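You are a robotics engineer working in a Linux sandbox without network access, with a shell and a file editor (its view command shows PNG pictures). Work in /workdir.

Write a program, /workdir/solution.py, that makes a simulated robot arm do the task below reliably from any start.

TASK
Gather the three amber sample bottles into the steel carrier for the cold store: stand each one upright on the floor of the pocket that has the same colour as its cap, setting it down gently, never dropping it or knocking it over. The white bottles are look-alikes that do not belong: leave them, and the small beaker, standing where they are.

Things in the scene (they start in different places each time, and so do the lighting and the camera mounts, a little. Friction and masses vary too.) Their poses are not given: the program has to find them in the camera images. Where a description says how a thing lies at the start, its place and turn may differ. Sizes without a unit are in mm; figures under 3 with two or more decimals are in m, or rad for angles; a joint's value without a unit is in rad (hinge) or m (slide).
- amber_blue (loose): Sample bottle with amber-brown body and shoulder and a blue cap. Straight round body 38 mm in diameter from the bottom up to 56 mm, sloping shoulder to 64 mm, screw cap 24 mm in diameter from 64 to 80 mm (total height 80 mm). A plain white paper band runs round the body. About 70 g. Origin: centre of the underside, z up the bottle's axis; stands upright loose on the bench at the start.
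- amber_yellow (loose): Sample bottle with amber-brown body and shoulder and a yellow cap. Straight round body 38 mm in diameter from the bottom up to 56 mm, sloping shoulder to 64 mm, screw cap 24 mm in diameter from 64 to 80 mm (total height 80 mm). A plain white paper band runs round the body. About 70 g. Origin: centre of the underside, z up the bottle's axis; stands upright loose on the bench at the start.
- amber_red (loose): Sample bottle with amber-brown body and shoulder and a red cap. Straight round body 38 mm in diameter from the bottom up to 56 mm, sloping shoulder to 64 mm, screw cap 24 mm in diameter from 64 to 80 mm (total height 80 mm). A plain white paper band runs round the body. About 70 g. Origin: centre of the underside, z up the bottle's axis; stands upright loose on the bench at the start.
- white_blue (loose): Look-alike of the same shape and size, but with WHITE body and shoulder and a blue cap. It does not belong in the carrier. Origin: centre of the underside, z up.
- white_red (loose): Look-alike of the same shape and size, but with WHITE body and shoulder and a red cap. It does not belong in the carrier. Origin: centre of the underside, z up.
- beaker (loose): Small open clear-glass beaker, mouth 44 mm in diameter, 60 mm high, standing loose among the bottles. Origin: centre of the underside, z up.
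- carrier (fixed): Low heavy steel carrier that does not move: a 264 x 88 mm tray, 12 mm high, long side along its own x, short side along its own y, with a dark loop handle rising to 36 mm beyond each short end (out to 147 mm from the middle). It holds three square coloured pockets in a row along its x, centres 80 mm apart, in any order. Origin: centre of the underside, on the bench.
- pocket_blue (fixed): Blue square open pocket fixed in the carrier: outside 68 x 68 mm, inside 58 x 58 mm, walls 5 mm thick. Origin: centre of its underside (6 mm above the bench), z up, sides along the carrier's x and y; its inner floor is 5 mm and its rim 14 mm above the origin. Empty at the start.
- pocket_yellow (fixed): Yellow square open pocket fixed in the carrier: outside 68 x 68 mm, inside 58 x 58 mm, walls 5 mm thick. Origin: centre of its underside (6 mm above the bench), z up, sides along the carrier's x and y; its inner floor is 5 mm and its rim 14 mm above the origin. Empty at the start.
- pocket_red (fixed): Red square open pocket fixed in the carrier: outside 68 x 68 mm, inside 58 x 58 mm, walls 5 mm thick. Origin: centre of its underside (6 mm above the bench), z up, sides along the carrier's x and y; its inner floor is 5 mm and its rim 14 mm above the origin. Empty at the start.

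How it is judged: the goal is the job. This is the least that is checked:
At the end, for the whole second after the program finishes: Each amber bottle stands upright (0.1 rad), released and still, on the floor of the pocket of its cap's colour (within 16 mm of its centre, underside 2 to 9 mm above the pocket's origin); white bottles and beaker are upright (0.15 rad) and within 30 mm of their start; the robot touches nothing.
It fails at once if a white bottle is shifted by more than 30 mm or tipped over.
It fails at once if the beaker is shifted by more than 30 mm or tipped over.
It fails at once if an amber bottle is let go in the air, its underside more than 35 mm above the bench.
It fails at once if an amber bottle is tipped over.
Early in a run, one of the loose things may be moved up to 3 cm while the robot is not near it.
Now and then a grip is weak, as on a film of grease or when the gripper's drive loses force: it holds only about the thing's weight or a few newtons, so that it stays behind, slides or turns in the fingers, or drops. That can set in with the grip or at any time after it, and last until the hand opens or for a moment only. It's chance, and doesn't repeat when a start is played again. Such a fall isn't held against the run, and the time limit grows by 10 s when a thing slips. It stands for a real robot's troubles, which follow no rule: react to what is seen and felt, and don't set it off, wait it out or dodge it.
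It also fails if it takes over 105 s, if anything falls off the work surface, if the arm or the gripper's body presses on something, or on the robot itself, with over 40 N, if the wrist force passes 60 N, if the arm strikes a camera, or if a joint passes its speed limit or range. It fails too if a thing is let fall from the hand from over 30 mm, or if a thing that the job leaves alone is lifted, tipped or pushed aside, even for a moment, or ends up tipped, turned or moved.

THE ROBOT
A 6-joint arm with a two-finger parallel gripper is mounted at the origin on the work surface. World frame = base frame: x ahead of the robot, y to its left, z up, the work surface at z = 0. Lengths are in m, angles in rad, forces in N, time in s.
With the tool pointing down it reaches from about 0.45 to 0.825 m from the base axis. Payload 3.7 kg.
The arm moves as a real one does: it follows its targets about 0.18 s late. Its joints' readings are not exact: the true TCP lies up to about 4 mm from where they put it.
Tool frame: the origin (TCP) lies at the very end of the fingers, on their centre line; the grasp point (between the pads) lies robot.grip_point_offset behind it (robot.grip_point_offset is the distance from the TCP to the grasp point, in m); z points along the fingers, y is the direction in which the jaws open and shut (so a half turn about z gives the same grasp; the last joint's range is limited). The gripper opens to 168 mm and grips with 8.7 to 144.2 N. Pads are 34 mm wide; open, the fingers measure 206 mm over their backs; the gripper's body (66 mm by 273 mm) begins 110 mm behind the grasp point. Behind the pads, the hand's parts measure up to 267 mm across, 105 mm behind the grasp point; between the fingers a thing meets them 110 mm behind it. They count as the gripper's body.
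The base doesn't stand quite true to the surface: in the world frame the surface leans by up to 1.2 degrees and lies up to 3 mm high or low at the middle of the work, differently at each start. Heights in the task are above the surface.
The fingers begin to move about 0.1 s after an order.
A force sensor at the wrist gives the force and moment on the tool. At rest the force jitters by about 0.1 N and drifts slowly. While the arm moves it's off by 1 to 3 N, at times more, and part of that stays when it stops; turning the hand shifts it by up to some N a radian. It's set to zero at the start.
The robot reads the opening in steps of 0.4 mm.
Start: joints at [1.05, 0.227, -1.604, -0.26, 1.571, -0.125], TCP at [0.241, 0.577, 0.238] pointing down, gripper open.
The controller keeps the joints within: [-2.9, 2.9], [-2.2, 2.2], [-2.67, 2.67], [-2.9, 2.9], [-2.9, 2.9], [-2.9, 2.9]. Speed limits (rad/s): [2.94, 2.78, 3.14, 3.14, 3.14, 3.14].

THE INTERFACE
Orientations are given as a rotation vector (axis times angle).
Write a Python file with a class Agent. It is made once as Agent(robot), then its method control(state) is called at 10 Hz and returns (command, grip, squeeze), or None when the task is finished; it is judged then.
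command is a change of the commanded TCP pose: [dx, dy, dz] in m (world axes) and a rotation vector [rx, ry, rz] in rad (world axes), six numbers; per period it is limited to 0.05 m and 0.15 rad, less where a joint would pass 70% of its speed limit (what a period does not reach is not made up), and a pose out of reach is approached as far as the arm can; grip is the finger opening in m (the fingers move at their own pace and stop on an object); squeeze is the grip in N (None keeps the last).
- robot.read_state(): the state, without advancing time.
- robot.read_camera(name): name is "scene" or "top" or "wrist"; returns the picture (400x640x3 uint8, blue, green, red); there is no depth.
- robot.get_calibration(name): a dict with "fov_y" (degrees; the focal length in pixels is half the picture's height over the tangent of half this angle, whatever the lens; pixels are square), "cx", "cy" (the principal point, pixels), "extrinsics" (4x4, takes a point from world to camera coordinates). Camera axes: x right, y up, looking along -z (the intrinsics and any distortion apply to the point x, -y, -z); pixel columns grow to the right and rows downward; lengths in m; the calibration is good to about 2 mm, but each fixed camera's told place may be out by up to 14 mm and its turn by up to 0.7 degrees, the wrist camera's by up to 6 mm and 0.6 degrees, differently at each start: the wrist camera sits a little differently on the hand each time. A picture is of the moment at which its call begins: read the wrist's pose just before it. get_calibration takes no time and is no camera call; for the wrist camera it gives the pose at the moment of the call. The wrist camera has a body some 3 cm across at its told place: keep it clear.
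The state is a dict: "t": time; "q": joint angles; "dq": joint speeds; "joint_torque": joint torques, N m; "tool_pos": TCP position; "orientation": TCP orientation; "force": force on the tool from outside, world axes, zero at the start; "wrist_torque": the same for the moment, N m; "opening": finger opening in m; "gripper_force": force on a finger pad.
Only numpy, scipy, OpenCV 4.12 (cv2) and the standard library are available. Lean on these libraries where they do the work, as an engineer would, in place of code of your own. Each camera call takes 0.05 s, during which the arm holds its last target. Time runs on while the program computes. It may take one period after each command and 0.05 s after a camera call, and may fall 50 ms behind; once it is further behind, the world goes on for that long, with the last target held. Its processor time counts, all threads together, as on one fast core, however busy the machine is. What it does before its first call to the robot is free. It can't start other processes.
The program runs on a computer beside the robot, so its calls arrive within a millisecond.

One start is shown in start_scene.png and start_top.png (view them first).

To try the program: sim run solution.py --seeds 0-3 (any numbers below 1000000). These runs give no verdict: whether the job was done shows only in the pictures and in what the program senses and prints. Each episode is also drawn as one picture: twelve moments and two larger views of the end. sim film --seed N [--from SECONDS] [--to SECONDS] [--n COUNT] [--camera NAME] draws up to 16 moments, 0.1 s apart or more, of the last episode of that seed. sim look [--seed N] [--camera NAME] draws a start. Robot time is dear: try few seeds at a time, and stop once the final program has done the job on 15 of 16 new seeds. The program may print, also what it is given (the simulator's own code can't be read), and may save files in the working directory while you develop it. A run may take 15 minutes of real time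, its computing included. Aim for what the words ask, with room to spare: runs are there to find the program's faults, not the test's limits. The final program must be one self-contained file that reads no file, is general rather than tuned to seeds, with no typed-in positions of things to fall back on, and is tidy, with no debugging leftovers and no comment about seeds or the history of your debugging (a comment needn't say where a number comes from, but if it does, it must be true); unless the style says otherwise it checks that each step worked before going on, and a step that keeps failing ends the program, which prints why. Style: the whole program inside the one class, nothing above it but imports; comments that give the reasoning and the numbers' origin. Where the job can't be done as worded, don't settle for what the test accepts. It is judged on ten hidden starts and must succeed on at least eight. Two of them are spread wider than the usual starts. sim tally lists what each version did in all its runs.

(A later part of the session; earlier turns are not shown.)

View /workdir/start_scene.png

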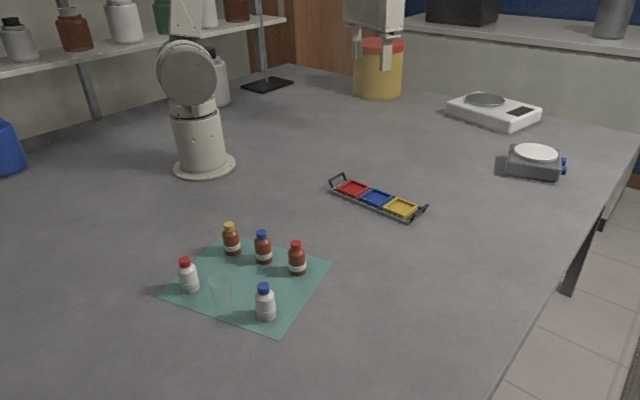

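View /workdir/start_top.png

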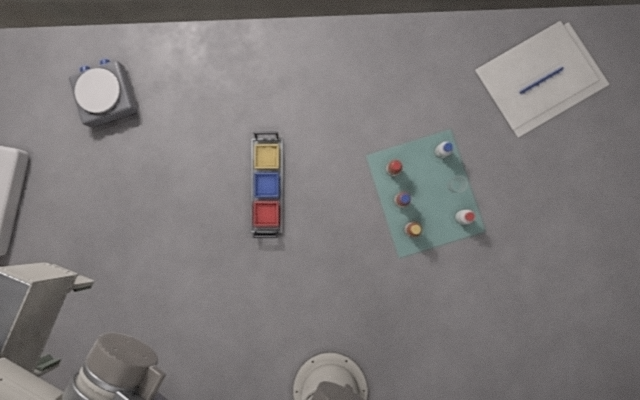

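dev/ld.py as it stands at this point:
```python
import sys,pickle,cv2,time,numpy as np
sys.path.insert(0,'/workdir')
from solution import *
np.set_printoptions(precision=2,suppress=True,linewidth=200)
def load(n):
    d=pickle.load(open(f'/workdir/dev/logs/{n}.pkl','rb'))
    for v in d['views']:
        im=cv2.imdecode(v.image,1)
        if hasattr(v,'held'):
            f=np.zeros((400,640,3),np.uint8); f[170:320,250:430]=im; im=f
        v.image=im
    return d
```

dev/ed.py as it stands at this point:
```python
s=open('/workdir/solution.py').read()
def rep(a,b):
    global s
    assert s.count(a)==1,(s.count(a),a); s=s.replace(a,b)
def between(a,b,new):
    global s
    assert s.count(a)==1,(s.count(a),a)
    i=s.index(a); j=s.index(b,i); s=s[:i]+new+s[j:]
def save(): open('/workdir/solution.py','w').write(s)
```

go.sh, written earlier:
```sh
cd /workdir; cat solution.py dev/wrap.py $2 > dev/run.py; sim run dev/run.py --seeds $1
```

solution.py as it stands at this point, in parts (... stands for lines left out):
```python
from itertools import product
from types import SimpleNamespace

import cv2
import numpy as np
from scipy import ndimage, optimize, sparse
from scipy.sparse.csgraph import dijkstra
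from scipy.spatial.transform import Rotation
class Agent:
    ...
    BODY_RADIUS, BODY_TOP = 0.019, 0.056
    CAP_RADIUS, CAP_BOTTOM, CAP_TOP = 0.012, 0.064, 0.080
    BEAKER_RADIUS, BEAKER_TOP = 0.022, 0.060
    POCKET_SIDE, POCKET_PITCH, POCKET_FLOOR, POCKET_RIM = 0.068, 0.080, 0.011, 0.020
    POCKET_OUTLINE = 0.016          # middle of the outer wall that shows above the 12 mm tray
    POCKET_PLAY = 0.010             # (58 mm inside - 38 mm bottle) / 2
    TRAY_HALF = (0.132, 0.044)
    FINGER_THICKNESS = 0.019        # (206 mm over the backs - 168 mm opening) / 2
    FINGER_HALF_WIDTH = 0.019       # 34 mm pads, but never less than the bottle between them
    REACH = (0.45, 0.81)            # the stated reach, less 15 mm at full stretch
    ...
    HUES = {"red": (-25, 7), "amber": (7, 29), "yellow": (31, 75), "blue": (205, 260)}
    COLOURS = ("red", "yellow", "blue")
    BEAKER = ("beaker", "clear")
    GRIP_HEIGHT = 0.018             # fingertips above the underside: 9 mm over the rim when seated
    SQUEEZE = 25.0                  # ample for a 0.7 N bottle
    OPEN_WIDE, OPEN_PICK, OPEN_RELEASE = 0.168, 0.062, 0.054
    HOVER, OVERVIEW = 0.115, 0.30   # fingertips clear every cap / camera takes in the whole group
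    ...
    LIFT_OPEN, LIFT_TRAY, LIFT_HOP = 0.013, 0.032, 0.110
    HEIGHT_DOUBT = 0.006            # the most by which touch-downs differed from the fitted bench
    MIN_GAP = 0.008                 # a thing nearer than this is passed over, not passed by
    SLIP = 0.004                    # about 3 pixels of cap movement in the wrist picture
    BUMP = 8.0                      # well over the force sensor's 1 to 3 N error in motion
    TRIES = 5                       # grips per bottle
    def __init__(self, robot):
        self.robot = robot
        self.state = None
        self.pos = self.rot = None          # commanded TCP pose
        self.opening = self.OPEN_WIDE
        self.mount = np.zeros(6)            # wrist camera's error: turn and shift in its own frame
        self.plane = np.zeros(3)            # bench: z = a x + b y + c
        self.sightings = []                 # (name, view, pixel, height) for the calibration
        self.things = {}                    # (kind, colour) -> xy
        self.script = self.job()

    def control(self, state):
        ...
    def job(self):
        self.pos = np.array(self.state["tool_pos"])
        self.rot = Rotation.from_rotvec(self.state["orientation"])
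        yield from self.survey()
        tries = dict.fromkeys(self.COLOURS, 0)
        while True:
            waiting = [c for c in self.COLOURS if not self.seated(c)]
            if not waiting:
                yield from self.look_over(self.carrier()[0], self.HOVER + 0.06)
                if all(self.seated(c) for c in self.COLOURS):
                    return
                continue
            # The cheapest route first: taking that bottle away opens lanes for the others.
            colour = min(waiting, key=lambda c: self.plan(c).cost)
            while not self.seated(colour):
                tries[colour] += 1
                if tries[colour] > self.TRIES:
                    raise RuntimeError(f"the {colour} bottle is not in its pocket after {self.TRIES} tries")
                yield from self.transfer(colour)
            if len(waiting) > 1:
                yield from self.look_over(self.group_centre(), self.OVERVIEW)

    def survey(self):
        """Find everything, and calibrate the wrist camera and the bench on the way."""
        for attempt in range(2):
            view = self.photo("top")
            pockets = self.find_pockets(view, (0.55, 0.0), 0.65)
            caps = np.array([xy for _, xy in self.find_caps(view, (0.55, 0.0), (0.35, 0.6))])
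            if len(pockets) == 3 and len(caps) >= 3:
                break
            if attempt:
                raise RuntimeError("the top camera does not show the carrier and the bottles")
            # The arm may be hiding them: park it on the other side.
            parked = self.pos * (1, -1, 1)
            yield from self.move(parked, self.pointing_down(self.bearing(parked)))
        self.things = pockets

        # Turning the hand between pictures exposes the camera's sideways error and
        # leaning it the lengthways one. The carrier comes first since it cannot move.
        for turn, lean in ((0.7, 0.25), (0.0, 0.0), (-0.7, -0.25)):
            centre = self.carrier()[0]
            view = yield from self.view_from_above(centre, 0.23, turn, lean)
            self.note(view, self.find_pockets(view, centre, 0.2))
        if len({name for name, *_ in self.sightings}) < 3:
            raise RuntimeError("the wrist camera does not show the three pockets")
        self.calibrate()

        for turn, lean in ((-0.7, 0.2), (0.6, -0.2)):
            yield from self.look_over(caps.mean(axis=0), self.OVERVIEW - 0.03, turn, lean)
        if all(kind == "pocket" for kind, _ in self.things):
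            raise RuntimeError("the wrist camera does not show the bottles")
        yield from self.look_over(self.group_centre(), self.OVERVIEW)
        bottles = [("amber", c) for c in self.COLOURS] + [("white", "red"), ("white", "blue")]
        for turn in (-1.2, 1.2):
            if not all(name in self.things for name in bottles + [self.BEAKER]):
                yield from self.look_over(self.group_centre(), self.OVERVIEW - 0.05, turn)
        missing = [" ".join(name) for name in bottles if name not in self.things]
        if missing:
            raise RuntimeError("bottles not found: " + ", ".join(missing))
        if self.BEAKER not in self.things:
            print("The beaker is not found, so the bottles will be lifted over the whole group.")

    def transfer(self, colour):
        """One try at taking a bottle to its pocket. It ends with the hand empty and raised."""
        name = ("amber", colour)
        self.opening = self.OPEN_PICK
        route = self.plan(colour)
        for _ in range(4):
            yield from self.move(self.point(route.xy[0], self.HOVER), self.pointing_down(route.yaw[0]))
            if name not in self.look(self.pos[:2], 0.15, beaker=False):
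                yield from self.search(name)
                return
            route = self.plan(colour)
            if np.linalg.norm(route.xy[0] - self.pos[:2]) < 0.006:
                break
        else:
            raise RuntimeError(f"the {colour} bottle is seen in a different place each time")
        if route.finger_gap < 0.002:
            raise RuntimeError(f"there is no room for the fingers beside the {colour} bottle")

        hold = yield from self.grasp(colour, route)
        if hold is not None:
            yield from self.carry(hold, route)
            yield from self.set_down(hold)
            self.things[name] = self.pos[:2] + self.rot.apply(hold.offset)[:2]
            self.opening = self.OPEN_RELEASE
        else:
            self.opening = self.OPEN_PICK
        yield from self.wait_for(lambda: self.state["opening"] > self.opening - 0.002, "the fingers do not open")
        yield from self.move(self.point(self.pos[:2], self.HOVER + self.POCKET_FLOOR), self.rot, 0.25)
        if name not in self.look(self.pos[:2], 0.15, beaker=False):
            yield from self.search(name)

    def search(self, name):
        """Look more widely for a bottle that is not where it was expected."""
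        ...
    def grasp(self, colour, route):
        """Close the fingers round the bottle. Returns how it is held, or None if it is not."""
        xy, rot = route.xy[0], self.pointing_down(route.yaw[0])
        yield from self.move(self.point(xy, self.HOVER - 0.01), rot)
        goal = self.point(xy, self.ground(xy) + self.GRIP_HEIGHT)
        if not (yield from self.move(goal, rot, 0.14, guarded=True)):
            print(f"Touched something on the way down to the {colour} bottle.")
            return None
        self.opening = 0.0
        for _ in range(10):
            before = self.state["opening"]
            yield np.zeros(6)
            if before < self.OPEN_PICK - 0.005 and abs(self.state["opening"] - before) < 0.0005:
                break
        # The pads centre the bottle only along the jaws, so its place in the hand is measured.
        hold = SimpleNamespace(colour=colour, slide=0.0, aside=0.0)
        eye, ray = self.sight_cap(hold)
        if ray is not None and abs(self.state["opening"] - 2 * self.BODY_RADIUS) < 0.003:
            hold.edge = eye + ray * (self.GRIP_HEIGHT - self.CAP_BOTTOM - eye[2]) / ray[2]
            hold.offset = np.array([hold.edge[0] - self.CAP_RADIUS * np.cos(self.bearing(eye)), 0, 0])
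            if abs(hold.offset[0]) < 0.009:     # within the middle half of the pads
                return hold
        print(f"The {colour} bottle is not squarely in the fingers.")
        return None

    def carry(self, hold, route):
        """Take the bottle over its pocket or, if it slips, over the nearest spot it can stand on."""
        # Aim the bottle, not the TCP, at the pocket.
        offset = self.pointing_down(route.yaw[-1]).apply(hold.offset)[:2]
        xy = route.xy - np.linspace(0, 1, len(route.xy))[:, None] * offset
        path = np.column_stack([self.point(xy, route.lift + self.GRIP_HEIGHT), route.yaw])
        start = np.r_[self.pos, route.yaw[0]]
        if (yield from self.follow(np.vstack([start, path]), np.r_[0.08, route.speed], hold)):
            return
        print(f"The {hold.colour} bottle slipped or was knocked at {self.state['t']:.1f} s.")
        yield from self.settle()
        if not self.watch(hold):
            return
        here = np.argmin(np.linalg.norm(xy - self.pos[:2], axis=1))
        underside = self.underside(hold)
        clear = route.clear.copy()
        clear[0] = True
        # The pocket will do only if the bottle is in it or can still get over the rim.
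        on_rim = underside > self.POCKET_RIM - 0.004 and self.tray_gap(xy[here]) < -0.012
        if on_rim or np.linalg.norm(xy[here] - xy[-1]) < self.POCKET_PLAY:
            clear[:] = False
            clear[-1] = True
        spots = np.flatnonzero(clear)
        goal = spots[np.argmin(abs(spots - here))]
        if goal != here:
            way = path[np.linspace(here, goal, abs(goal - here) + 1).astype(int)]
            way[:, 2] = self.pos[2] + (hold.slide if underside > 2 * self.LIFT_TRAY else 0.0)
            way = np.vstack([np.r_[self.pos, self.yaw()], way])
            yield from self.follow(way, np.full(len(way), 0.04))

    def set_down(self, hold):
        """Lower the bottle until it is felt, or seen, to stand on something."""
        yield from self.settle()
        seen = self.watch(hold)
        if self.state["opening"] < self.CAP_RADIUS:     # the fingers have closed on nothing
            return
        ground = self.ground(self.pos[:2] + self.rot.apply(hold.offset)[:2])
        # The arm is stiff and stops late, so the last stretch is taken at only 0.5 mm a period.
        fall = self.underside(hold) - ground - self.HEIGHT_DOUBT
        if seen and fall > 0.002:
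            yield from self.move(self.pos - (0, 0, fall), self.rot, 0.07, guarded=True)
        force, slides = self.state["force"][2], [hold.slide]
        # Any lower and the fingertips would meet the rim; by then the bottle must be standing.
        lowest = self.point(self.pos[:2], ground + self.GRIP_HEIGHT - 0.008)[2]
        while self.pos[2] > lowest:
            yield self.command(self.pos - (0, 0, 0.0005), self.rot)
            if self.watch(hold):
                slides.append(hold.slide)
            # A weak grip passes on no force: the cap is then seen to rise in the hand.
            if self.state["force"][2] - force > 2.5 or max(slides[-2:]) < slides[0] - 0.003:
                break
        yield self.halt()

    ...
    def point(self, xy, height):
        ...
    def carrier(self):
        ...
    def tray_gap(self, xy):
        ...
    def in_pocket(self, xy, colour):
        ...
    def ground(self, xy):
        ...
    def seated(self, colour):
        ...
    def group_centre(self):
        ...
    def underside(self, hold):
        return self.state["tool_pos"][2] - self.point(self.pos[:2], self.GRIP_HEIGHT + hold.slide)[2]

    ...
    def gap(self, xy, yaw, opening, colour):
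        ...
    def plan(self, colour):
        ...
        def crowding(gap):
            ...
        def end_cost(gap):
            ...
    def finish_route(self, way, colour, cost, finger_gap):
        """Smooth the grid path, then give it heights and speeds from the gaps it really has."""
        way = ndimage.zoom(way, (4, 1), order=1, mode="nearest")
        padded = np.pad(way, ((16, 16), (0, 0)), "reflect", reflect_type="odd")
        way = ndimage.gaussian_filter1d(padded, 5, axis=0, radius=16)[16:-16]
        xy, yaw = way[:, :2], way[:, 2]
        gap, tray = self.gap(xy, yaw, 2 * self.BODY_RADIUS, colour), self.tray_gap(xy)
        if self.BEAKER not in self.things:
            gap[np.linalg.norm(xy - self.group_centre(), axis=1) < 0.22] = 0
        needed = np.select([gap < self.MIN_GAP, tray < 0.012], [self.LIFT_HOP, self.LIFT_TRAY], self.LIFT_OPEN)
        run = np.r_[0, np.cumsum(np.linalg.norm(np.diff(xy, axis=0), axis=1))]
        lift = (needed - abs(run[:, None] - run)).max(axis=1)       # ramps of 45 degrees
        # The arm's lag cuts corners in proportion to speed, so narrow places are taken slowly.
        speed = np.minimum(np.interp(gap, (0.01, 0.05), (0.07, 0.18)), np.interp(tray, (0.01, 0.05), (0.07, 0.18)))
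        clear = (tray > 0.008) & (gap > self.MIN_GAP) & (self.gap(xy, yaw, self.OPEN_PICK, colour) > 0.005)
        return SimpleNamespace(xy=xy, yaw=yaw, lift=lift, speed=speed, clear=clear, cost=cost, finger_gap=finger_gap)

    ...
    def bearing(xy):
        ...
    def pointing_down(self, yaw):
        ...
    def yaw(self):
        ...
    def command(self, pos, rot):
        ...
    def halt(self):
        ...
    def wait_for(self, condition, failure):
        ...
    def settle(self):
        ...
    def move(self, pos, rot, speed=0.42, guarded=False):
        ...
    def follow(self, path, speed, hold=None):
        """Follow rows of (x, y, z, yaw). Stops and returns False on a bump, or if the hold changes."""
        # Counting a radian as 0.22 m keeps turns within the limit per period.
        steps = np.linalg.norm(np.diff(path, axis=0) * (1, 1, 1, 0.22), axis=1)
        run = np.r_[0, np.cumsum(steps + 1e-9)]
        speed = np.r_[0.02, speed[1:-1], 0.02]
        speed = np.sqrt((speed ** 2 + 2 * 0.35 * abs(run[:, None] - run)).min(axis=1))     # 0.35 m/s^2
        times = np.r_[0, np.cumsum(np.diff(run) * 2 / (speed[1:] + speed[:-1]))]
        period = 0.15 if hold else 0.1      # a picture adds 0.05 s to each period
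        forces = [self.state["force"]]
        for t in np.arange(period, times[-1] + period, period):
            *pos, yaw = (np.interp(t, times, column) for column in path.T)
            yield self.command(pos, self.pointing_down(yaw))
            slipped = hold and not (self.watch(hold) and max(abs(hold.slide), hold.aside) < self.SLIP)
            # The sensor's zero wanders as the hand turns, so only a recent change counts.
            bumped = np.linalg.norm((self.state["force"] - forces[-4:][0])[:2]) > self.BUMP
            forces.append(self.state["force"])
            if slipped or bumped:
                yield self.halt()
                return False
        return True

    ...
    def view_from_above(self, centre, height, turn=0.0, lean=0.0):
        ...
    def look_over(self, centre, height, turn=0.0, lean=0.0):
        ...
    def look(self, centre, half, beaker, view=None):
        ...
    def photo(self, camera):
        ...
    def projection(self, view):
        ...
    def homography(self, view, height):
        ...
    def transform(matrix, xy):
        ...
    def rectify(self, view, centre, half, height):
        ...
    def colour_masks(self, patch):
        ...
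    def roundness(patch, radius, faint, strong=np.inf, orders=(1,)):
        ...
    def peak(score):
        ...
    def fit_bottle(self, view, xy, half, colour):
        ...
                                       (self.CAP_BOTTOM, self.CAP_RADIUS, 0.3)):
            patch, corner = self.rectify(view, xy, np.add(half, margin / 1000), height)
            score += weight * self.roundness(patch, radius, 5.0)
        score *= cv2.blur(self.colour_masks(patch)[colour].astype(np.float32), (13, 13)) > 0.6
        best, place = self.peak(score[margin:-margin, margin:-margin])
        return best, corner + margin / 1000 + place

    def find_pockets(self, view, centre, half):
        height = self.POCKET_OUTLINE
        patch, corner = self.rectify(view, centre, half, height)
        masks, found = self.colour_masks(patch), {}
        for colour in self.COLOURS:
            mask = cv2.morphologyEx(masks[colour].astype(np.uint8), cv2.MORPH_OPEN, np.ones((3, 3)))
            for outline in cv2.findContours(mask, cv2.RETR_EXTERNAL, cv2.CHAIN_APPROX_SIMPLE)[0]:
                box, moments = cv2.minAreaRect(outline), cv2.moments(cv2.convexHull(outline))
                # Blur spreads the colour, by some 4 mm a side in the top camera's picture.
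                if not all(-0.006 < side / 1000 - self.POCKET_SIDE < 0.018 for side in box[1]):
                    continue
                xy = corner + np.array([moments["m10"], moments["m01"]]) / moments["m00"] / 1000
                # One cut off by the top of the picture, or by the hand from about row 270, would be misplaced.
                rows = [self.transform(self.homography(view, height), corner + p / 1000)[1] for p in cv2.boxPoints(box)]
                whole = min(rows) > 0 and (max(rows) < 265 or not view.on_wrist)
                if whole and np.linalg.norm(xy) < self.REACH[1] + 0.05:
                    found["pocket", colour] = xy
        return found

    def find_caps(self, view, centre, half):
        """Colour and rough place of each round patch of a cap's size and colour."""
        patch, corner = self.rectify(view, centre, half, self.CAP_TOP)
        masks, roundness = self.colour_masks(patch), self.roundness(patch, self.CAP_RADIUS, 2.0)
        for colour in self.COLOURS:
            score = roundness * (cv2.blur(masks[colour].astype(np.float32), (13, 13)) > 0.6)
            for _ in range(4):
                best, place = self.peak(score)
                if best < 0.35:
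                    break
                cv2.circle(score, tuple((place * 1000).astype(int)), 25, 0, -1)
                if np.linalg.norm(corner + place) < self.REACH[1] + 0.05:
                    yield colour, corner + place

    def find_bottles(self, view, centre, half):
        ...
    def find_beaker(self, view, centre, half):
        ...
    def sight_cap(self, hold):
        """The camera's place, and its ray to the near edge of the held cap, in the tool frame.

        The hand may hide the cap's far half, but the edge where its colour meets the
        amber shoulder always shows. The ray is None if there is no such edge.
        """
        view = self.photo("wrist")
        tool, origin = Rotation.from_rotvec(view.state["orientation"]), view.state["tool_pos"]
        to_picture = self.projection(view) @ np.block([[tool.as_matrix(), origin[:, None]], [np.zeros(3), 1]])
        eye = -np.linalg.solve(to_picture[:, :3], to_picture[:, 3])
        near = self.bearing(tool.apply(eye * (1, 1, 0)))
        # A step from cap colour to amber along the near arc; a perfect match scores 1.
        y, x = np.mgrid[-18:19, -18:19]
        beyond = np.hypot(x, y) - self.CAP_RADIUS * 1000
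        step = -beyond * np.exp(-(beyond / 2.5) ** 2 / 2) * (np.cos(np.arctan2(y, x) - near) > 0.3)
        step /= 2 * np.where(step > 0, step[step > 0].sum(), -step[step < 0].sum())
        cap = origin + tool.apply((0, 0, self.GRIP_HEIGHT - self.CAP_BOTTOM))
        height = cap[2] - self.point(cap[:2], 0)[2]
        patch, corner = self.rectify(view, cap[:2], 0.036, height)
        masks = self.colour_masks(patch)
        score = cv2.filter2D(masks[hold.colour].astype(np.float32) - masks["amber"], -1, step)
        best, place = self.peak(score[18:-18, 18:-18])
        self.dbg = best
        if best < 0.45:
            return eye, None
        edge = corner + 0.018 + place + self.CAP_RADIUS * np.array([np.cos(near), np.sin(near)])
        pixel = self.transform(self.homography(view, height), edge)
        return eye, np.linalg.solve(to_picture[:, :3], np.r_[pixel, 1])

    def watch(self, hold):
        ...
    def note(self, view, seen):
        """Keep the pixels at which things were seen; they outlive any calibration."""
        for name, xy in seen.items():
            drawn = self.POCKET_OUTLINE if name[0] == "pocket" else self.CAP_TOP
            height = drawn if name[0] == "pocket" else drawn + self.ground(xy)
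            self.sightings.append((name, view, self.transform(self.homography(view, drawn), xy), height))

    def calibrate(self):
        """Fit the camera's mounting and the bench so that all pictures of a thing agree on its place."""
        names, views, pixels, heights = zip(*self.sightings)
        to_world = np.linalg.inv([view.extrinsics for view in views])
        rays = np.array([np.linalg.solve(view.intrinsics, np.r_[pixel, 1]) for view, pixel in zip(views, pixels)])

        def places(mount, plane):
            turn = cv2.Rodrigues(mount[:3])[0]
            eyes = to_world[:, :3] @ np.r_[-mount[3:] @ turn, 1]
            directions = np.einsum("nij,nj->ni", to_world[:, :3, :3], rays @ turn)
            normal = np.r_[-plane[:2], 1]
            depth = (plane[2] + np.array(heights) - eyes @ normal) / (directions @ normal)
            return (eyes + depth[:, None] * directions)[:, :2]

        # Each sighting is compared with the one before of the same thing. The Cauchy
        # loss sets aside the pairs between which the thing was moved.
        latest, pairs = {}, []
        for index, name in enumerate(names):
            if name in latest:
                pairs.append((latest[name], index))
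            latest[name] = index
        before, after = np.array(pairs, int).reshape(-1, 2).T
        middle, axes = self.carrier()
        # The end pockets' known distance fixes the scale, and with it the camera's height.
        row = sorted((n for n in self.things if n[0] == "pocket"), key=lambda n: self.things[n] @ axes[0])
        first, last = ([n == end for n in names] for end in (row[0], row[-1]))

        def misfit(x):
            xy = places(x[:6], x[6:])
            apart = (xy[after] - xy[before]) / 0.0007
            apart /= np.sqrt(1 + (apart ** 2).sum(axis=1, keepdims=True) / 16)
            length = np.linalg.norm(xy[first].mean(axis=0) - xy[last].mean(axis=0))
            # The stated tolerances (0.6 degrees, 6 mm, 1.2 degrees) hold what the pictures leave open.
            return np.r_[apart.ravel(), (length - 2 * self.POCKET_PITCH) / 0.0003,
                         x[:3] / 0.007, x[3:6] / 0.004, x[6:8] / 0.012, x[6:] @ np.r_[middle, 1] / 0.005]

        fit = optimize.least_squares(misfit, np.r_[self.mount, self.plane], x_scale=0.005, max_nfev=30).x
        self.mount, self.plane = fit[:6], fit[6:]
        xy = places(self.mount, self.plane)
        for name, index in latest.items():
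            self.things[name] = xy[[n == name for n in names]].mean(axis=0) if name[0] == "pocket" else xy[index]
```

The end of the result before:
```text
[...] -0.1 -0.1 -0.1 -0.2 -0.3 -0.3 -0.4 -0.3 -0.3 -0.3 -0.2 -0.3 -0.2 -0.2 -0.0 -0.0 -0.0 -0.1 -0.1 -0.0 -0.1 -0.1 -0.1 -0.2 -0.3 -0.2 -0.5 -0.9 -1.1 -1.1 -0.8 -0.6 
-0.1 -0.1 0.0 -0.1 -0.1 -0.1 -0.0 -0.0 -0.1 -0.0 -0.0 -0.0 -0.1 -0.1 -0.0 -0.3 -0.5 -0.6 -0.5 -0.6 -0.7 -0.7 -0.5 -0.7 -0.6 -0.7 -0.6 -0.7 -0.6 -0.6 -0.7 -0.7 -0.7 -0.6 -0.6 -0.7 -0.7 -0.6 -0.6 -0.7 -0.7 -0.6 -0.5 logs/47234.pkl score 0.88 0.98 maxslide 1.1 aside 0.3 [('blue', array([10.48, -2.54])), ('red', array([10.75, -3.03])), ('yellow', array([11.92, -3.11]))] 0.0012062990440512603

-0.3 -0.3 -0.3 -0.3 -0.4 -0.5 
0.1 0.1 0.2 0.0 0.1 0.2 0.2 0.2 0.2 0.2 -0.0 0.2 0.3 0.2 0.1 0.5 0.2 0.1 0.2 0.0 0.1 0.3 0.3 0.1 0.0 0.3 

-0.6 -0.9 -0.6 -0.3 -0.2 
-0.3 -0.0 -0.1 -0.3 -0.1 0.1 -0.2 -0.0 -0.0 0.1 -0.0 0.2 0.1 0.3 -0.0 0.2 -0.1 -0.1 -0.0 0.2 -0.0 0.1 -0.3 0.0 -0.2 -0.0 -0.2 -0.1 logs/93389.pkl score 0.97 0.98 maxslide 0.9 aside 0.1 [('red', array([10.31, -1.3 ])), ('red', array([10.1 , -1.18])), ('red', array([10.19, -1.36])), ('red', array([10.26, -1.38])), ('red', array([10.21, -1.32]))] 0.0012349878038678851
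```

```bash
cd /workdir; sed -i '/self.dbg = best/d' solution.py; cat > dev/inj.py <<'E'

_B2=Agent
class Agent(_B2):
    _loose=0; _mode=None; _in=False
    def grasp(s,c,route):
        if not hasattr(s,'_plan'): s._plan=list(PLAN)
        h=yield from super().grasp(c,route)
        s._mode=s._plan.pop(0) if s._plan else None; s._start=s.pos.copy(); s._goal=route.xy[-1]
        return h
    def control(s,st):
        r=super().control(st)
        if r is None: return r
        if s.opening>0.04: s._loose=0; s._mode=None
        if s._mode:
            xy=st['tool_pos'][:2]; g=s.tray_gap(xy); k=s._mode[0]
            if dict(a=True,b=np.linalg.norm(xy-s._start[:2])>0.06,c=g<0.018,d=g<0.004,e=g<-0.008,f=np.linalg.norm(xy-s._goal)<0.01)[k]:
                s._loose=999 if s._mode[1]=='P' else 1; s._p('INJECT',s._mode,'tray %.0f'%(g*1e3)); print('inject',s._mode,round(st['t'],1)); s._mode=None
        if s._loose: s._loose-=1; return r[0],0.0392,r[2]
        return r
E
rm dev/logs/*.txt
(cat dev/inj.py; echo "PLAN=['aP','bP',None,'cP',None,'eP']")>dev/i.py; sh dev/go.sh 4 dev/i.py
(cat dev/inj.py; echo "PLAN=['bM','dM',None,'dP',None,'fP']")>dev/i.py; sh dev/go.sh 5 dev/i.py
tail -n 70 dev/logs/?????.txt | sed 's/| mount.*//'
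```

```text
seed 4: ran (74.64 s, 0.74 s of it while the program computed)
  peaks (forces smoothed over 0.04 s; joint_speed as a share of its limit): {'wrist_N': 12.93, 'joint_speed': 0.45}
  printed:
    inject aP 16.0
    The red bottle slipped or was knocked at 16.4 s.
    inject bP 23.7
    The red bottle slipped or was knocked at 24.1 s.
    inject cP 45.1
    The yellow bottle slipped or was knocked at 45.5 s.
    inject eP 67.0
    The blue bottle slipped or was knocked at 67.5 s.
    Done: the three amber bottles stand in their pockets.
    log 93389
    final {'red': array([ 0.3, -0.4]), 'yellow': array([ 1. , -1.7]), 'blue': array([ 3.5, -3.2])}
seed 4 drawn, picture: /workdir/pics/film_18_4.png
1 run
seed 5: ran (64.56 s, 0.71 s of it while the program computed)
  peaks (forces smoothed over 0.04 s; joint_speed as a share of its limit): {'wrist_N': 21.74, 'joint_speed': 0.46}
  printed:
    inject bM 15.9
    The red bottle slipped or was knocked at 16.3 s.
    inject dM 23.5
    The red bottle slipped or was knocked at 23.9 s.
    inject dP 54.7
    The yellow bottle slipped or was knocked at 55.1 s.
    Stopped at 62.9 s: the yellow bottle is not seen standing; it may have fallen over
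    log 61727
    final {'red': array([-2. , -1.2]), 'yellow': array([-377.2, -392.7]), 'blue': array([-2.1, -0.2])}
seed 5 drawn, picture: /workdir/pics/film_19_5.png
1 run
==> dev/logs/61727.txt <==
7.5 look 4 ab:0.0 ar:0.0 bc:0.0 wb:0.0 wr:0.0 
9.6 look 5 ab:1.0 ar:1.4 ay:0.0 bc:1.7 wb:1.7 wr:1.3 
11.1 look 6 ab:2.6 ar:1.0 ay:4.6 bc:3.8 wb:1.0 wr:0.3 
12.6 look 7 ab:0.2 ar:0.7 
12.6 grasp red cost 0.64 fgap 43 maxlift 32 mingap 43 yaw 9..9 r 0.48..0.59
15.0  held [-1.6] 0.037399999999999996 24.9784467369318
15.9 INJECT bM tray 106
16.7  carried -0.1 -0.1 -0.0 -0.0 -0.0 0.2 -0.0 21.5 25.2
17.5  down 25.3 25.4 25.4 25.5 | underside -12.0 [-0.6 -0.2  7.1]
18.9 look 22 ar:6.8 
19.6 look 23 ar:0.2 
19.6 grasp red cost 0.48 fgap 49 maxlift 32 mingap 61 yaw 0..0 r 0.49..0.54
22.0  held [-1.9] 0.037399999999999996 24.976422898471355
23.5 INJECT dM tray -3
25.4  carried 0.1 -0.2 -0.1 -0.1 0.0 0.1 0.2 0.5 0.4 0.7 0.7 10.6 12.1
28.1  down 11.9 11.9 12.1 12.0 11.8 11.9 11.9 11.8 12.1 12.0 12.0 12.2 12.0 11.5 | underside 11.3 [ 0.9 -0.9  2.2]
29.4 look 52 ar:0.2 
31.3 look 53 ab:0.5 ay:0.1 bc:0.7 wb:0.2 wr:0.2 
32.8 look 54 ab:1.3 ay:0.8 
32.8 grasp blue cost 0.81 fgap 48 maxlift 32 mingap 29 yaw 1..-14 r 0.54..0.60
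35.1  held [-1.5] 0.037399999999999996 24.977619722485542
39.0  carried -0.0 -0.1 -0.1 0.0 -0.0 0.0 0.0 0.1 0.2 0.1 0.2 0.2 0.2 0.3 0.4 0.1 0.1 0.0 0.1 0.1 -0.0 0.0 0.2 0.1 0.1 0.0
41.3  down 0.0 0.1 0.1 0.1 0.1 0.1 0.1 0.0 0.9 | underside 13.2 [-0.8 -1.6 11.8]
42.7 look 91 ab:0.2 
44.6 look 92 ay:0.3 bc:1.2 wb:0.1 wr:0.0 
46.2 look 93 ay:0.2 
46.2 grasp yellow cost 1.56 fgap 81 maxlift 32 mingap 29 yaw -0..-15 r 0.45..0.72
48.5  held [-1.3] 0.037399999999999996 24.979859702289104
54.7 INJECT dP tray 3
56.1  carried -0.0 -0.0 -0.1 0.0 0.1 0.2 0.2 0.2 0.2 0.1 0.2 0.1 0.5 0.5 0.5 0.6 0.6 0.7 0.6 0.5 0.6 0.7 0.6 0.7 0.7 0.6 0.6 0.6 0.6 0.5 0.3 0.4 0.3 0.3 0.3 0.4 0.4 0.2 0.3 0.3 0.3 0.3 14.7 14.1
57.2  down 15.0 8.5 10.1 | underside 22.9 [ 1.8  3.7 -1.3]
58.5 look 142 ab:1.5 ar:2.3 
61.4 look 143 bc:1.4 wb:6.1 
62.9 look 144 bc:0.3 wb:5.6 wr:0.3 

==> dev/logs/93389.txt <==
8.7 look 4 ab:0.0 ar:0.0 ay:0.0 bc:0.0 wb:0.0 wr:0.0 
10.8 look 5 ab:2.9 ar:3.1 ay:2.0 bc:2.1 wb:3.2 wr:3.0 
12.2 look 6 ab:0.4 ar:1.0 ay:1.0 bc:2.5 wb:0.2 wr:1.1 
13.6 look 7 ab:0.2 ar:0.3 ay:1.4 
13.6 grasp red cost 0.66 fgap 39 maxlift 32 mingap 27 yaw -3..-18 r 0.48..0.53
16.0  held [-1.5] 0.037399999999999996 24.999825060367584
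16.0 INJECT aP tray 192
16.7  carried 0.1 6.1 8.0
18.4  down 7.9 8.1 7.6 7.1 6.2 6.0 5.5 5.5 4.9 4.5 | underside -2.3 [ 0.7  0.9 -0.2]
19.8 look 22 ab:0.4 ar:2.8 ay:0.1 
20.4 look 23 ab:0.5 ar:0.1 ay:0.1 
20.4 grasp red cost 0.66 fgap 39 maxlift 32 mingap 27 yaw -3..-18 r 0.48..0.53
22.8  held [-1.7] 0.037399999999999996 25.00088894739747
23.7 INJECT bP tray 124
24.5  carried 0.1 0.0 -0.0 0.4 0.1 0.1 0.3 7.7 9.6
26.5  down 9.5 9.9 9.9 9.4 9.1 8.8 8.5 7.8 6.6 6.8 6.2 6.0 | underside 3.4 [ 0.1  2.  -0.6]
27.9 look 46 ar:0.4 ay:1.3 
28.8 look 47 ar:0.6 ay:0.1 
28.8 grasp red cost 0.45 fgap 66 maxlift 32 mingap 29 yaw -25..-25 r 0.48..0.53
31.2  held [-1.2] 0.037399999999999996 24.998893216252327
33.3  carried -0.0 -0.1 0.0 -0.1 0.2 0.1 0.2 0.2 0.7 0.8 0.7 0.9 1.0 0.5
36.0  down 0.7 0.8 0.5 0.6 0.9 0.8 0.5 0.7 0.7 0.5 0.2 0.4 | underside 12.9 [-3.2  3.9 13. ]
37.4 look 75 ar:0.5 
39.1 look 76 ab:0.5 ay:0.5 bc:1.4 wb:0.2 wr:0.0 
40.6 look 77 ay:1.1 
40.6 grasp yellow cost 0.69 fgap 56 maxlift 32 mingap 28 yaw -5..-20 r 0.62..0.64
43.0  held [-0.7] 0.037399999999999996 24.997010773513466
45.1 INJECT cP tray 17
46.3  carried -0.1 0.1 0.1 0.1 0.0 0.0 0.2 -0.1 -0.0 0.0 0.0 0.0 -0.1 -0.0 0.2 11.4 16.8
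47.6  down 23.7 21.2 20.8 20.6 19.9 | underside 8.0 [0.1 1.  0.1]
48.9 look 101 ay:1.6 
49.7 look 102 ay:0.1 
49.7 grasp yellow cost 0.40 fgap 59 maxlift 32 mingap 26 yaw -16..-16 r 0.61..0.64
51.9  held [-0.7] 0.037399999999999996 24.999085888266563
53.9  carried -0.0 -0.0 -0.1 -0.0 -0.0 0.0 -0.0 0.1 -0.0 0.0 0.0 0.1 0.1
56.6  down 0.0 0.1 0.1 0.1 -0.0 0.2 -0.0 0.1 0.2 0.2 0.0 0.0 | underside 12.7 [-1.5  2.9  7.8]
58.0 look 129 ay:0.4 
60.2 look 130 ab:0.1 bc:0.7 wb:0.1 wr:0.2 
61.7 look 131 ab:1.9 
61.7 grasp blue cost 0.69 fgap 40 maxlift 32 mingap 31 yaw 1..1 r 0.52..0.56
64.0  held [-1.4] 0.037399999999999996 24.99882984906435
67.0 INJECT eP tray -17
68.6  carried -0.0 -0.0 0.2 0.0 0.0 0.1 0.1 0.1 0.1 0.1 -0.0 -0.0 0.1 0.1 0.1 0.1 -0.0 0.1 -0.1 0.0 -0.0 5.9 8.7
70.6  down 29.5 29.6 29.9 29.6 29.3 29.1 28.4 27.9 27.6 27.1 26.5 26.1 | underside 2.5 [0.4 1.6 0.1]
71.9 look 168 ab:4.5 ay:0.6 
73.0 look 169 ab:0.4 ar:0.2 ay:0.6
```

```bash
cd /workdir; sim film --seed 5 --from 54.6 --to 58 --n 16 --camera wrist; cd dev; python3 -c "
from ld import *
out=[]
for f,t0 in (('61727',15.8),('61727',54.7),('93389',45.1),('93389',67.0),('93389',23.7)):
    d=load(f); H=[v for v in d['views'] if hasattr(v,'held') and v.state['t']>t0][:8]
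    out.append(np.hstack([v.image[170:320,270:410] for v in H]+[np.zeros((150,140,3),np.uint8)]*(8-len(H))))
    for v in H: print(f,'%.2f'%v.state['t'],v.state['tool_pos']*1e3,v.state['force'],'%.1f'%(v.state['opening']*1e3),'%.1f'%v.state['gripper_force'])
cv2.imwrite('../m.png',cv2.resize(np.vstack(out),None,fx=1.7,fy=1.7))"
```

View /workdir/m.png

```text
picture: /workdir/pics/part_0_5.png
61727 15.87 [564.89  18.26  29.91] [ 2.68 -2.45 -0.08] 37.4 25.0
61727 16.02 [547.9   37.47  30.58] [ 1.65 -0.93 -0.38] 37.4 25.0
61727 16.17 [529.49  56.41  31.11] [ 1.87 -1.59 -0.88] 39.3 0.0
61727 16.72 [529.2   56.87  31.12] [0.69 0.53 3.03] 37.4 25.0
61727 16.87 [529.26  56.8   31.14] [0.48 0.   1.79] 37.4 25.0
61727 17.02 [529.31  56.62  31.18] [ 0.71 -0.04  0.33] 37.4 25.0
61727 17.17 [529.35  56.59  31.16] [ 0.82 -0.47  1.18] 37.4 25.0
61727 17.32 [529.93  56.57  31.1 ] [-0.39 -0.27  5.48] 37.4 25.0
61727 54.83 [401.11 283.33  52.67] [ 1.29 -0.33 -1.08] 37.4 14.4
61727 54.98 [401.08 274.8   54.11] [ 3.31  7.95 10.06] 39.3 4.7
61727 55.53 [401.34 274.65  54.74] [1.43 0.78 2.54] 39.3 1.1
61727 56.38 [401.52 271.07  57.03] [ 0.7  -1.76  8.71] 39.3 7.7
61727 56.93 [402.32 275.01  50.56] [3.05 7.08 6.87] 39.3 4.1
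61727 57.08 [402.64 273.9   53.43] [ 2.05  3.43 -1.24] 39.3 6.2
93389 45.24 [ 602.25 -139.51   53.47] [0.64 1.93 0.66] 37.4 25.0
93389 45.39 [ 599.68 -149.16   53.08] [ 0.71  2.46 -0.03] 39.3 0.0
93389 45.84 [ 599.71 -149.32   53.45] [0.45 1.72 0.25] 39.3 0.1
93389 46.49 [ 601.55 -135.9    54.  ] [ 0.59  1.75 -0.19] 39.3 0.1
93389 47.04 [ 601.5  -135.54   50.1 ] [ 0.52  1.28 -0.06] 39.3 0.1
93389 47.19 [ 601.75 -135.58   50.03] [0.46 1.02 0.24] 39.3 0.1
93389 47.34 [ 601.72 -135.57   49.47] [0.23 1.15 0.01] 39.3 0.1
93389 47.49 [ 601.67 -135.55   48.86] [ 0.29  0.88 -0.12] 39.3 0.1
93389 67.04 [ 535.25 -136.6    53.7 ] [ 0.92  1.5  -1.07] 37.4 25.0
93389 67.19 [ 535.4  -147.14   53.84] [ 0.24  1.08 -1.13] 37.4 25.0
93389 67.34 [ 535.54 -157.7    53.98] [-0.27  2.77  0.2 ] 39.3 0.4
93389 67.79 [ 536.27 -157.58   55.24] [0.32 1.64 0.39] 39.3 0.1
93389 68.84 [ 530.94 -183.4    54.64] [ 0.14  1.53 -0.48] 39.3 0.1
93389 68.99 [ 530.91 -183.44   54.85] [ 0.17  1.53 -0.12] 39.3 0.1
93389 69.14 [ 531.04 -183.5    54.94] [ 0.3   1.55 -0.28] 39.3 0.1
93389 69.29 [ 531.11 -183.66   54.71] [0.14 1.66 0.12] 39.3 0.1
93389 23.82 [526.15  -2.88  35.05] [1.92 2.06 0.22] 37.4 25.0
93389 23.98 [525.85 -28.71  35.28] [ 0.24  0.73 -0.88] 39.3 0.1
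93389 24.52 [526.37 -27.7   36.29] [ 0.32  1.2  -0.23] 39.3 0.1
93389 24.68 [526.2  -27.96  36.18] [ 0.63  1.88 -0.08] 39.3 0.0
93389 24.82 [526.11 -28.26  36.13] [0.76 1.57 0.07] 39.3 0.0
93389 24.98 [525.99 -28.3   36.04] [ 0.27  1.59 -0.25] 39.3 0.0
93389 25.12 [526.23 -28.35  35.8 ] [0.73 1.56 0.11] 39.3 0.0
93389 25.27 [526.07 -28.32  34.92] [ 0.03  1.86 -0.12] 39.3 0.0
```

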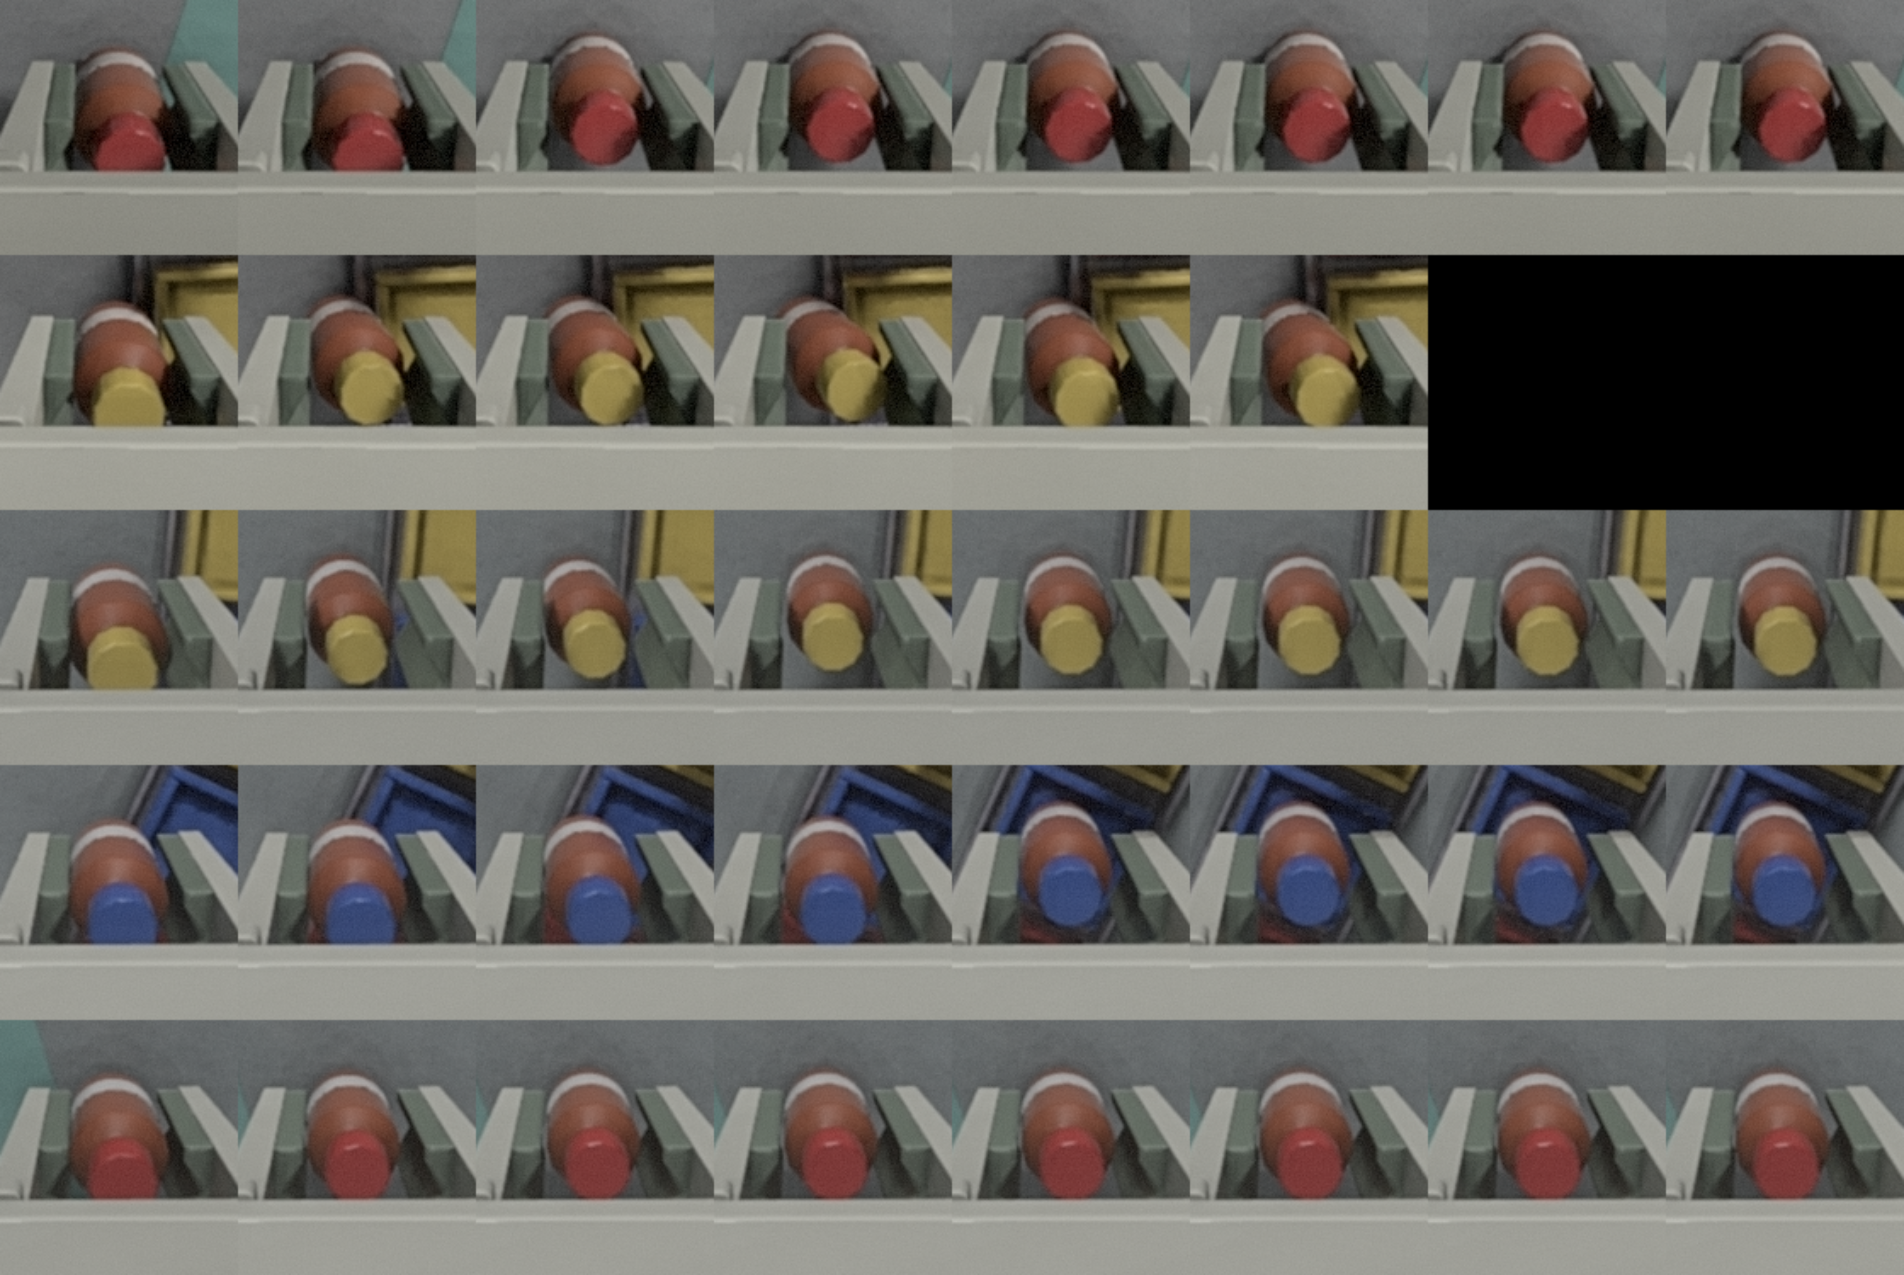

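```bash
cd /workdir/dev; python3 - <<'E'
from ld import *
S=sum((load(f)['states'] for f in ('61727','93389','47234','46419')),[])
S=[s for s in S if abs(Rotation.from_rotvec(s['orientation']).apply([0,0,1])[2])>.9999]
q=np.array([s['q'] for s in S]); p=np.array([s['tool_pos'] for s in S])
u=p[:,0]*np.cos(q[:,0])+p[:,1]*np.sin(q[:,0]); w=-p[:,0]*np.sin(q[:,0])+p[:,1]*np.cos(q[:,0])
a=q[:,1]; b=q[:,1]-q[:,2]
A=np.c_[np.sin(a),np.cos(a),np.sin(b),np.cos(b),a*0+1]
for y in (u,p[:,2]):
    x=np.linalg.lstsq(A,y,rcond=None)[0]; print(x*1e3,np.std(A@x-y)*1e3)
print(w.mean(),w.std(),q.min(0),q.max(0))
E
```

```bash
cd /workdir/dev; python3 - <<'E'
from ed import *
between("    def carry(","    def set_down(",'''    def carry(self, hold, route):
        """Take the bottle over its pocket or, if it slips, to a spot where it can be stood up."""
        # Aim the bottle, not the TCP, at the pocket.
        offset = self.pointing_down(route.yaw[-1]).apply(hold.offset)[:2]
        xy = route.xy - np.linspace(0, 1, len(route.xy))[:, None] * offset
        path = np.column_stack([self.point(xy, route.lift + hold.grip), route.yaw])
        path[:, 2] = np.maximum(path[:, 2], self.pos[2] + 0.01 - np.linalg.norm(xy - xy[0], axis=1))
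        start = np.r_[self.pos, route.yaw[0]]
        if (yield from self.follow(np.vstack([start, path]), np.r_[0.08, route.speed], hold)):
            return
        print(f"The {hold.colour} bottle slipped or was knocked at {self.state['t']:.1f} s.")
        yield from self.settle()
        self.watch(hold)
        if self.state["opening"] < self.CAP_RADIUS:
            return
        # With its centre over the tray the bottle is on or above the rims, and can go on to
        # its pocket. Short of that it may have sunk beside them, so it goes to open bench.
        over_tray = self.tray_gap(self.pos[:2]) < 0.001 - self.BODY_RADIUS
        if over_tray and (yield from self.shuffle(hold, path, [len(path) - 1])):
            return
        if not (yield from self.shuffle(hold, path, np.r_[0, np.flatnonzero(route.clear)])):
            raise RuntimeError(f"the {hold.colour} bottle is jammed, so it is not let go")

    def shuffle(self, hold, path, stops):
        """Slide a slipped bottle slowly along the path to the nearest of the stops. False if it is blocked."""
        here = np.argmin(np.linalg.norm(path[:, :2] - self.pos[:2], axis=1))
        goal = min(stops, key=lambda stop: abs(stop - here))
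        if goal == here:
            return True
        way = path[np.linspace(here, goal, abs(goal - here) + 1).round().astype(int)]
        # Low down, the hand stays level so that the pads still steady the bottle.
        # Above other things, it rises by as much as the bottle has sunk.
        way[:, 2] = self.pos[2] + (hold.slide if self.underside(hold) > 2 * self.LIFT_TRAY else 0.0)
        way = np.vstack([np.r_[self.pos, self.yaw()], way])
        return (yield from self.follow(way, np.full(len(way), 0.04)))

''')
rep("""        goal = self.point(xy, self.ground(xy) + self.GRIP_HEIGHT)
""","""        # Open fingers reach 31 mm beyond the bottle; near the tray they must stay above the rims.
        tips = self.GRIP_HEIGHT + (self.POCKET_FLOOR if self.tray_gap(xy) < 0.035 else 0.0)
        goal = self.point(xy, tips)
""")
rep("SimpleNamespace(colour=colour, slide=0.0, aside=0.0)","SimpleNamespace(colour=colour, grip=tips - self.ground(xy), slide=0.0, aside=0.0)")
rep("(self.GRIP_HEIGHT - self.CAP_BOTTOM - eye[2])","(hold.grip - self.CAP_BOTTOM - eye[2])")
rep("(0, 0, self.GRIP_HEIGHT - self.CAP_BOTTOM)","(0, 0, hold.grip - self.CAP_BOTTOM)")
rep("self.GRIP_HEIGHT + hold.slide","hold.grip + hold.slide")
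rep("clear = (tray > 0.008)","clear = (tray > 0.012)")
rep("""        lowest = self.point(self.pos[:2], ground + self.GRIP_HEIGHT - 0.008)[2]
""","""        lowest = self.point(self.pos[:2], ground + self.GRIP_HEIGHT - 0.008)[2]
""")
rep("""            slipped = hold and not (self.watch(hold) and max(abs(hold.slide), hold.aside) < self.SLIP)
""","""            slipped = hold and not (self.watch(hold) and max(abs(hold.slide), hold.aside) < self.SLIP
                                    and self.state["gripper_force"] > self.SQUEEZE / 3)
""")
rep("on a bump, or if the hold changes.","on a bump, a slip or a fading grip.")
# sightings keep a count of how often the thing has been handled
rep("        self.sightings = []                 # (name, view, pixel, height) for the calibration\n","""        self.sightings = []                 # ((name, times handled), view, pixel, height)
        self.handled = Counter()            # tries made at each bottle
""")
rep("from itertools import","from collections import Counter\nfrom itertools import")
rep("        tries = dict.fromkeys(self.COLOURS, 0)\n","")
rep("""                tries[colour] += 1
                if tries[colour] > self.TRIES:
""","""                if self.handled["amber", colour] >= self.TRIES:
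""")
rep("""                yield from self.search(name)
                return
            route = self.plan(colour)
            if np""","""                yield from self.search(name)
                route = self.plan(colour)
                continue
            route = self.plan(colour)
            if np""")
rep("""raise RuntimeError(f"the {colour} bottle is seen in a different place each time")""","""raise RuntimeError(f"the {colour} bottle is not seen below the hand where it is expected")""")
rep("        hold = yield from self.grasp(colour, route)\n","        self.handled[name] += 1\n        hold = yield from self.grasp(colour, route)\n")
rep("self.sightings.append((name, view,","self.sightings.append(((name, self.handled[name]), view,\n                                  ")
rep("len({name for name, *_ in self.sightings})","len({key for key, *_ in self.sightings})")
rep("names, views, pixels, heights = zip","keys, views, pixels, heights = zip")
rep("""        for index, name in enumerate(names):
            if name in latest:
                pairs.append((latest[name], index))
            latest[name] = index
""","""        for index, key in enumerate(keys):
            if key in latest:
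                pairs.append((latest[key], index))
            latest[key] = index
""")
rep("([n == end for n in names] for end","([key == (end, 0) for key in keys] for end")
rep("""        for name, index in latest.items():
            self.things[name] = xy[[n == name for n in names]].mean(axis=0) if name[0] == "pocket" else xy[index]
""","""        for (name, handled), index in latest.items():
            if name[0] == "pocket":
                self.things[name] = xy[[key == (name, 0) for key in keys]].mean(axis=0)
            elif handled == self.handled[name]:
                self.things[name] = xy[index]
""")
rep("""        # Each sighting is compared with the one before of the same thing. The Cauchy
        # loss sets aside the pairs between which the thing was moved.
""","""        # Each sighting is compared with the one before of the same thing, unless it was handled between.
""")
rep("""            apart /= np.sqrt(""","""            # Levelling off at 4 times the 0.7 mm scatter sets aside a thing that someone has moved.
            apart /= np.sqrt(""")
between("                # One cut off by the top","                    found[\"pocket\"","""                if self.shows_whole(view, corner + cv2.boxPoints(box) / 1000, height):
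""")
rep("""                if np.linalg.norm(corner + place) < self.REACH[1] + 0.05:
""","""                extremes = corner + place + self.CAP_RADIUS * np.vstack([np.eye(2), -np.eye(2)])
                if self.shows_whole(view, extremes, self.CAP_TOP):
""")
rep("    def find_pockets(","""    def shows_whole(self, view, outline, height):
        \"\"\"Whether an outline lies about the arm's reach and is not cut off, which would misplace it.\"\"\"
        pixels = np.array([self.transform(self.homography(view, height), xy) for xy in outline])
        # In the wrist picture the hand's body begins at row 275 or lower.
        size = (view.image.shape[1], 270 if view.on_wrist else view.image.shape[0])
        return (pixels > 0).all() and (pixels < size).all() and np.linalg.norm(outline.mean(axis=0)) < 0.86

    def find_pockets(""")
save()
E
```

```text
[331.92 -15.55 325.07   1.16 245.87] 2.3286123182869964
[ -1.97 323.15  -0.5  326.58   7.78] 1.71311241635548
0.07919352160562136 0.0016452283622324733 [-0.78 -0.3  -2.48 -1.16  1.57 -0.66] [ 1.05  0.78 -1.47 -0.02  1.58  0.74]
```

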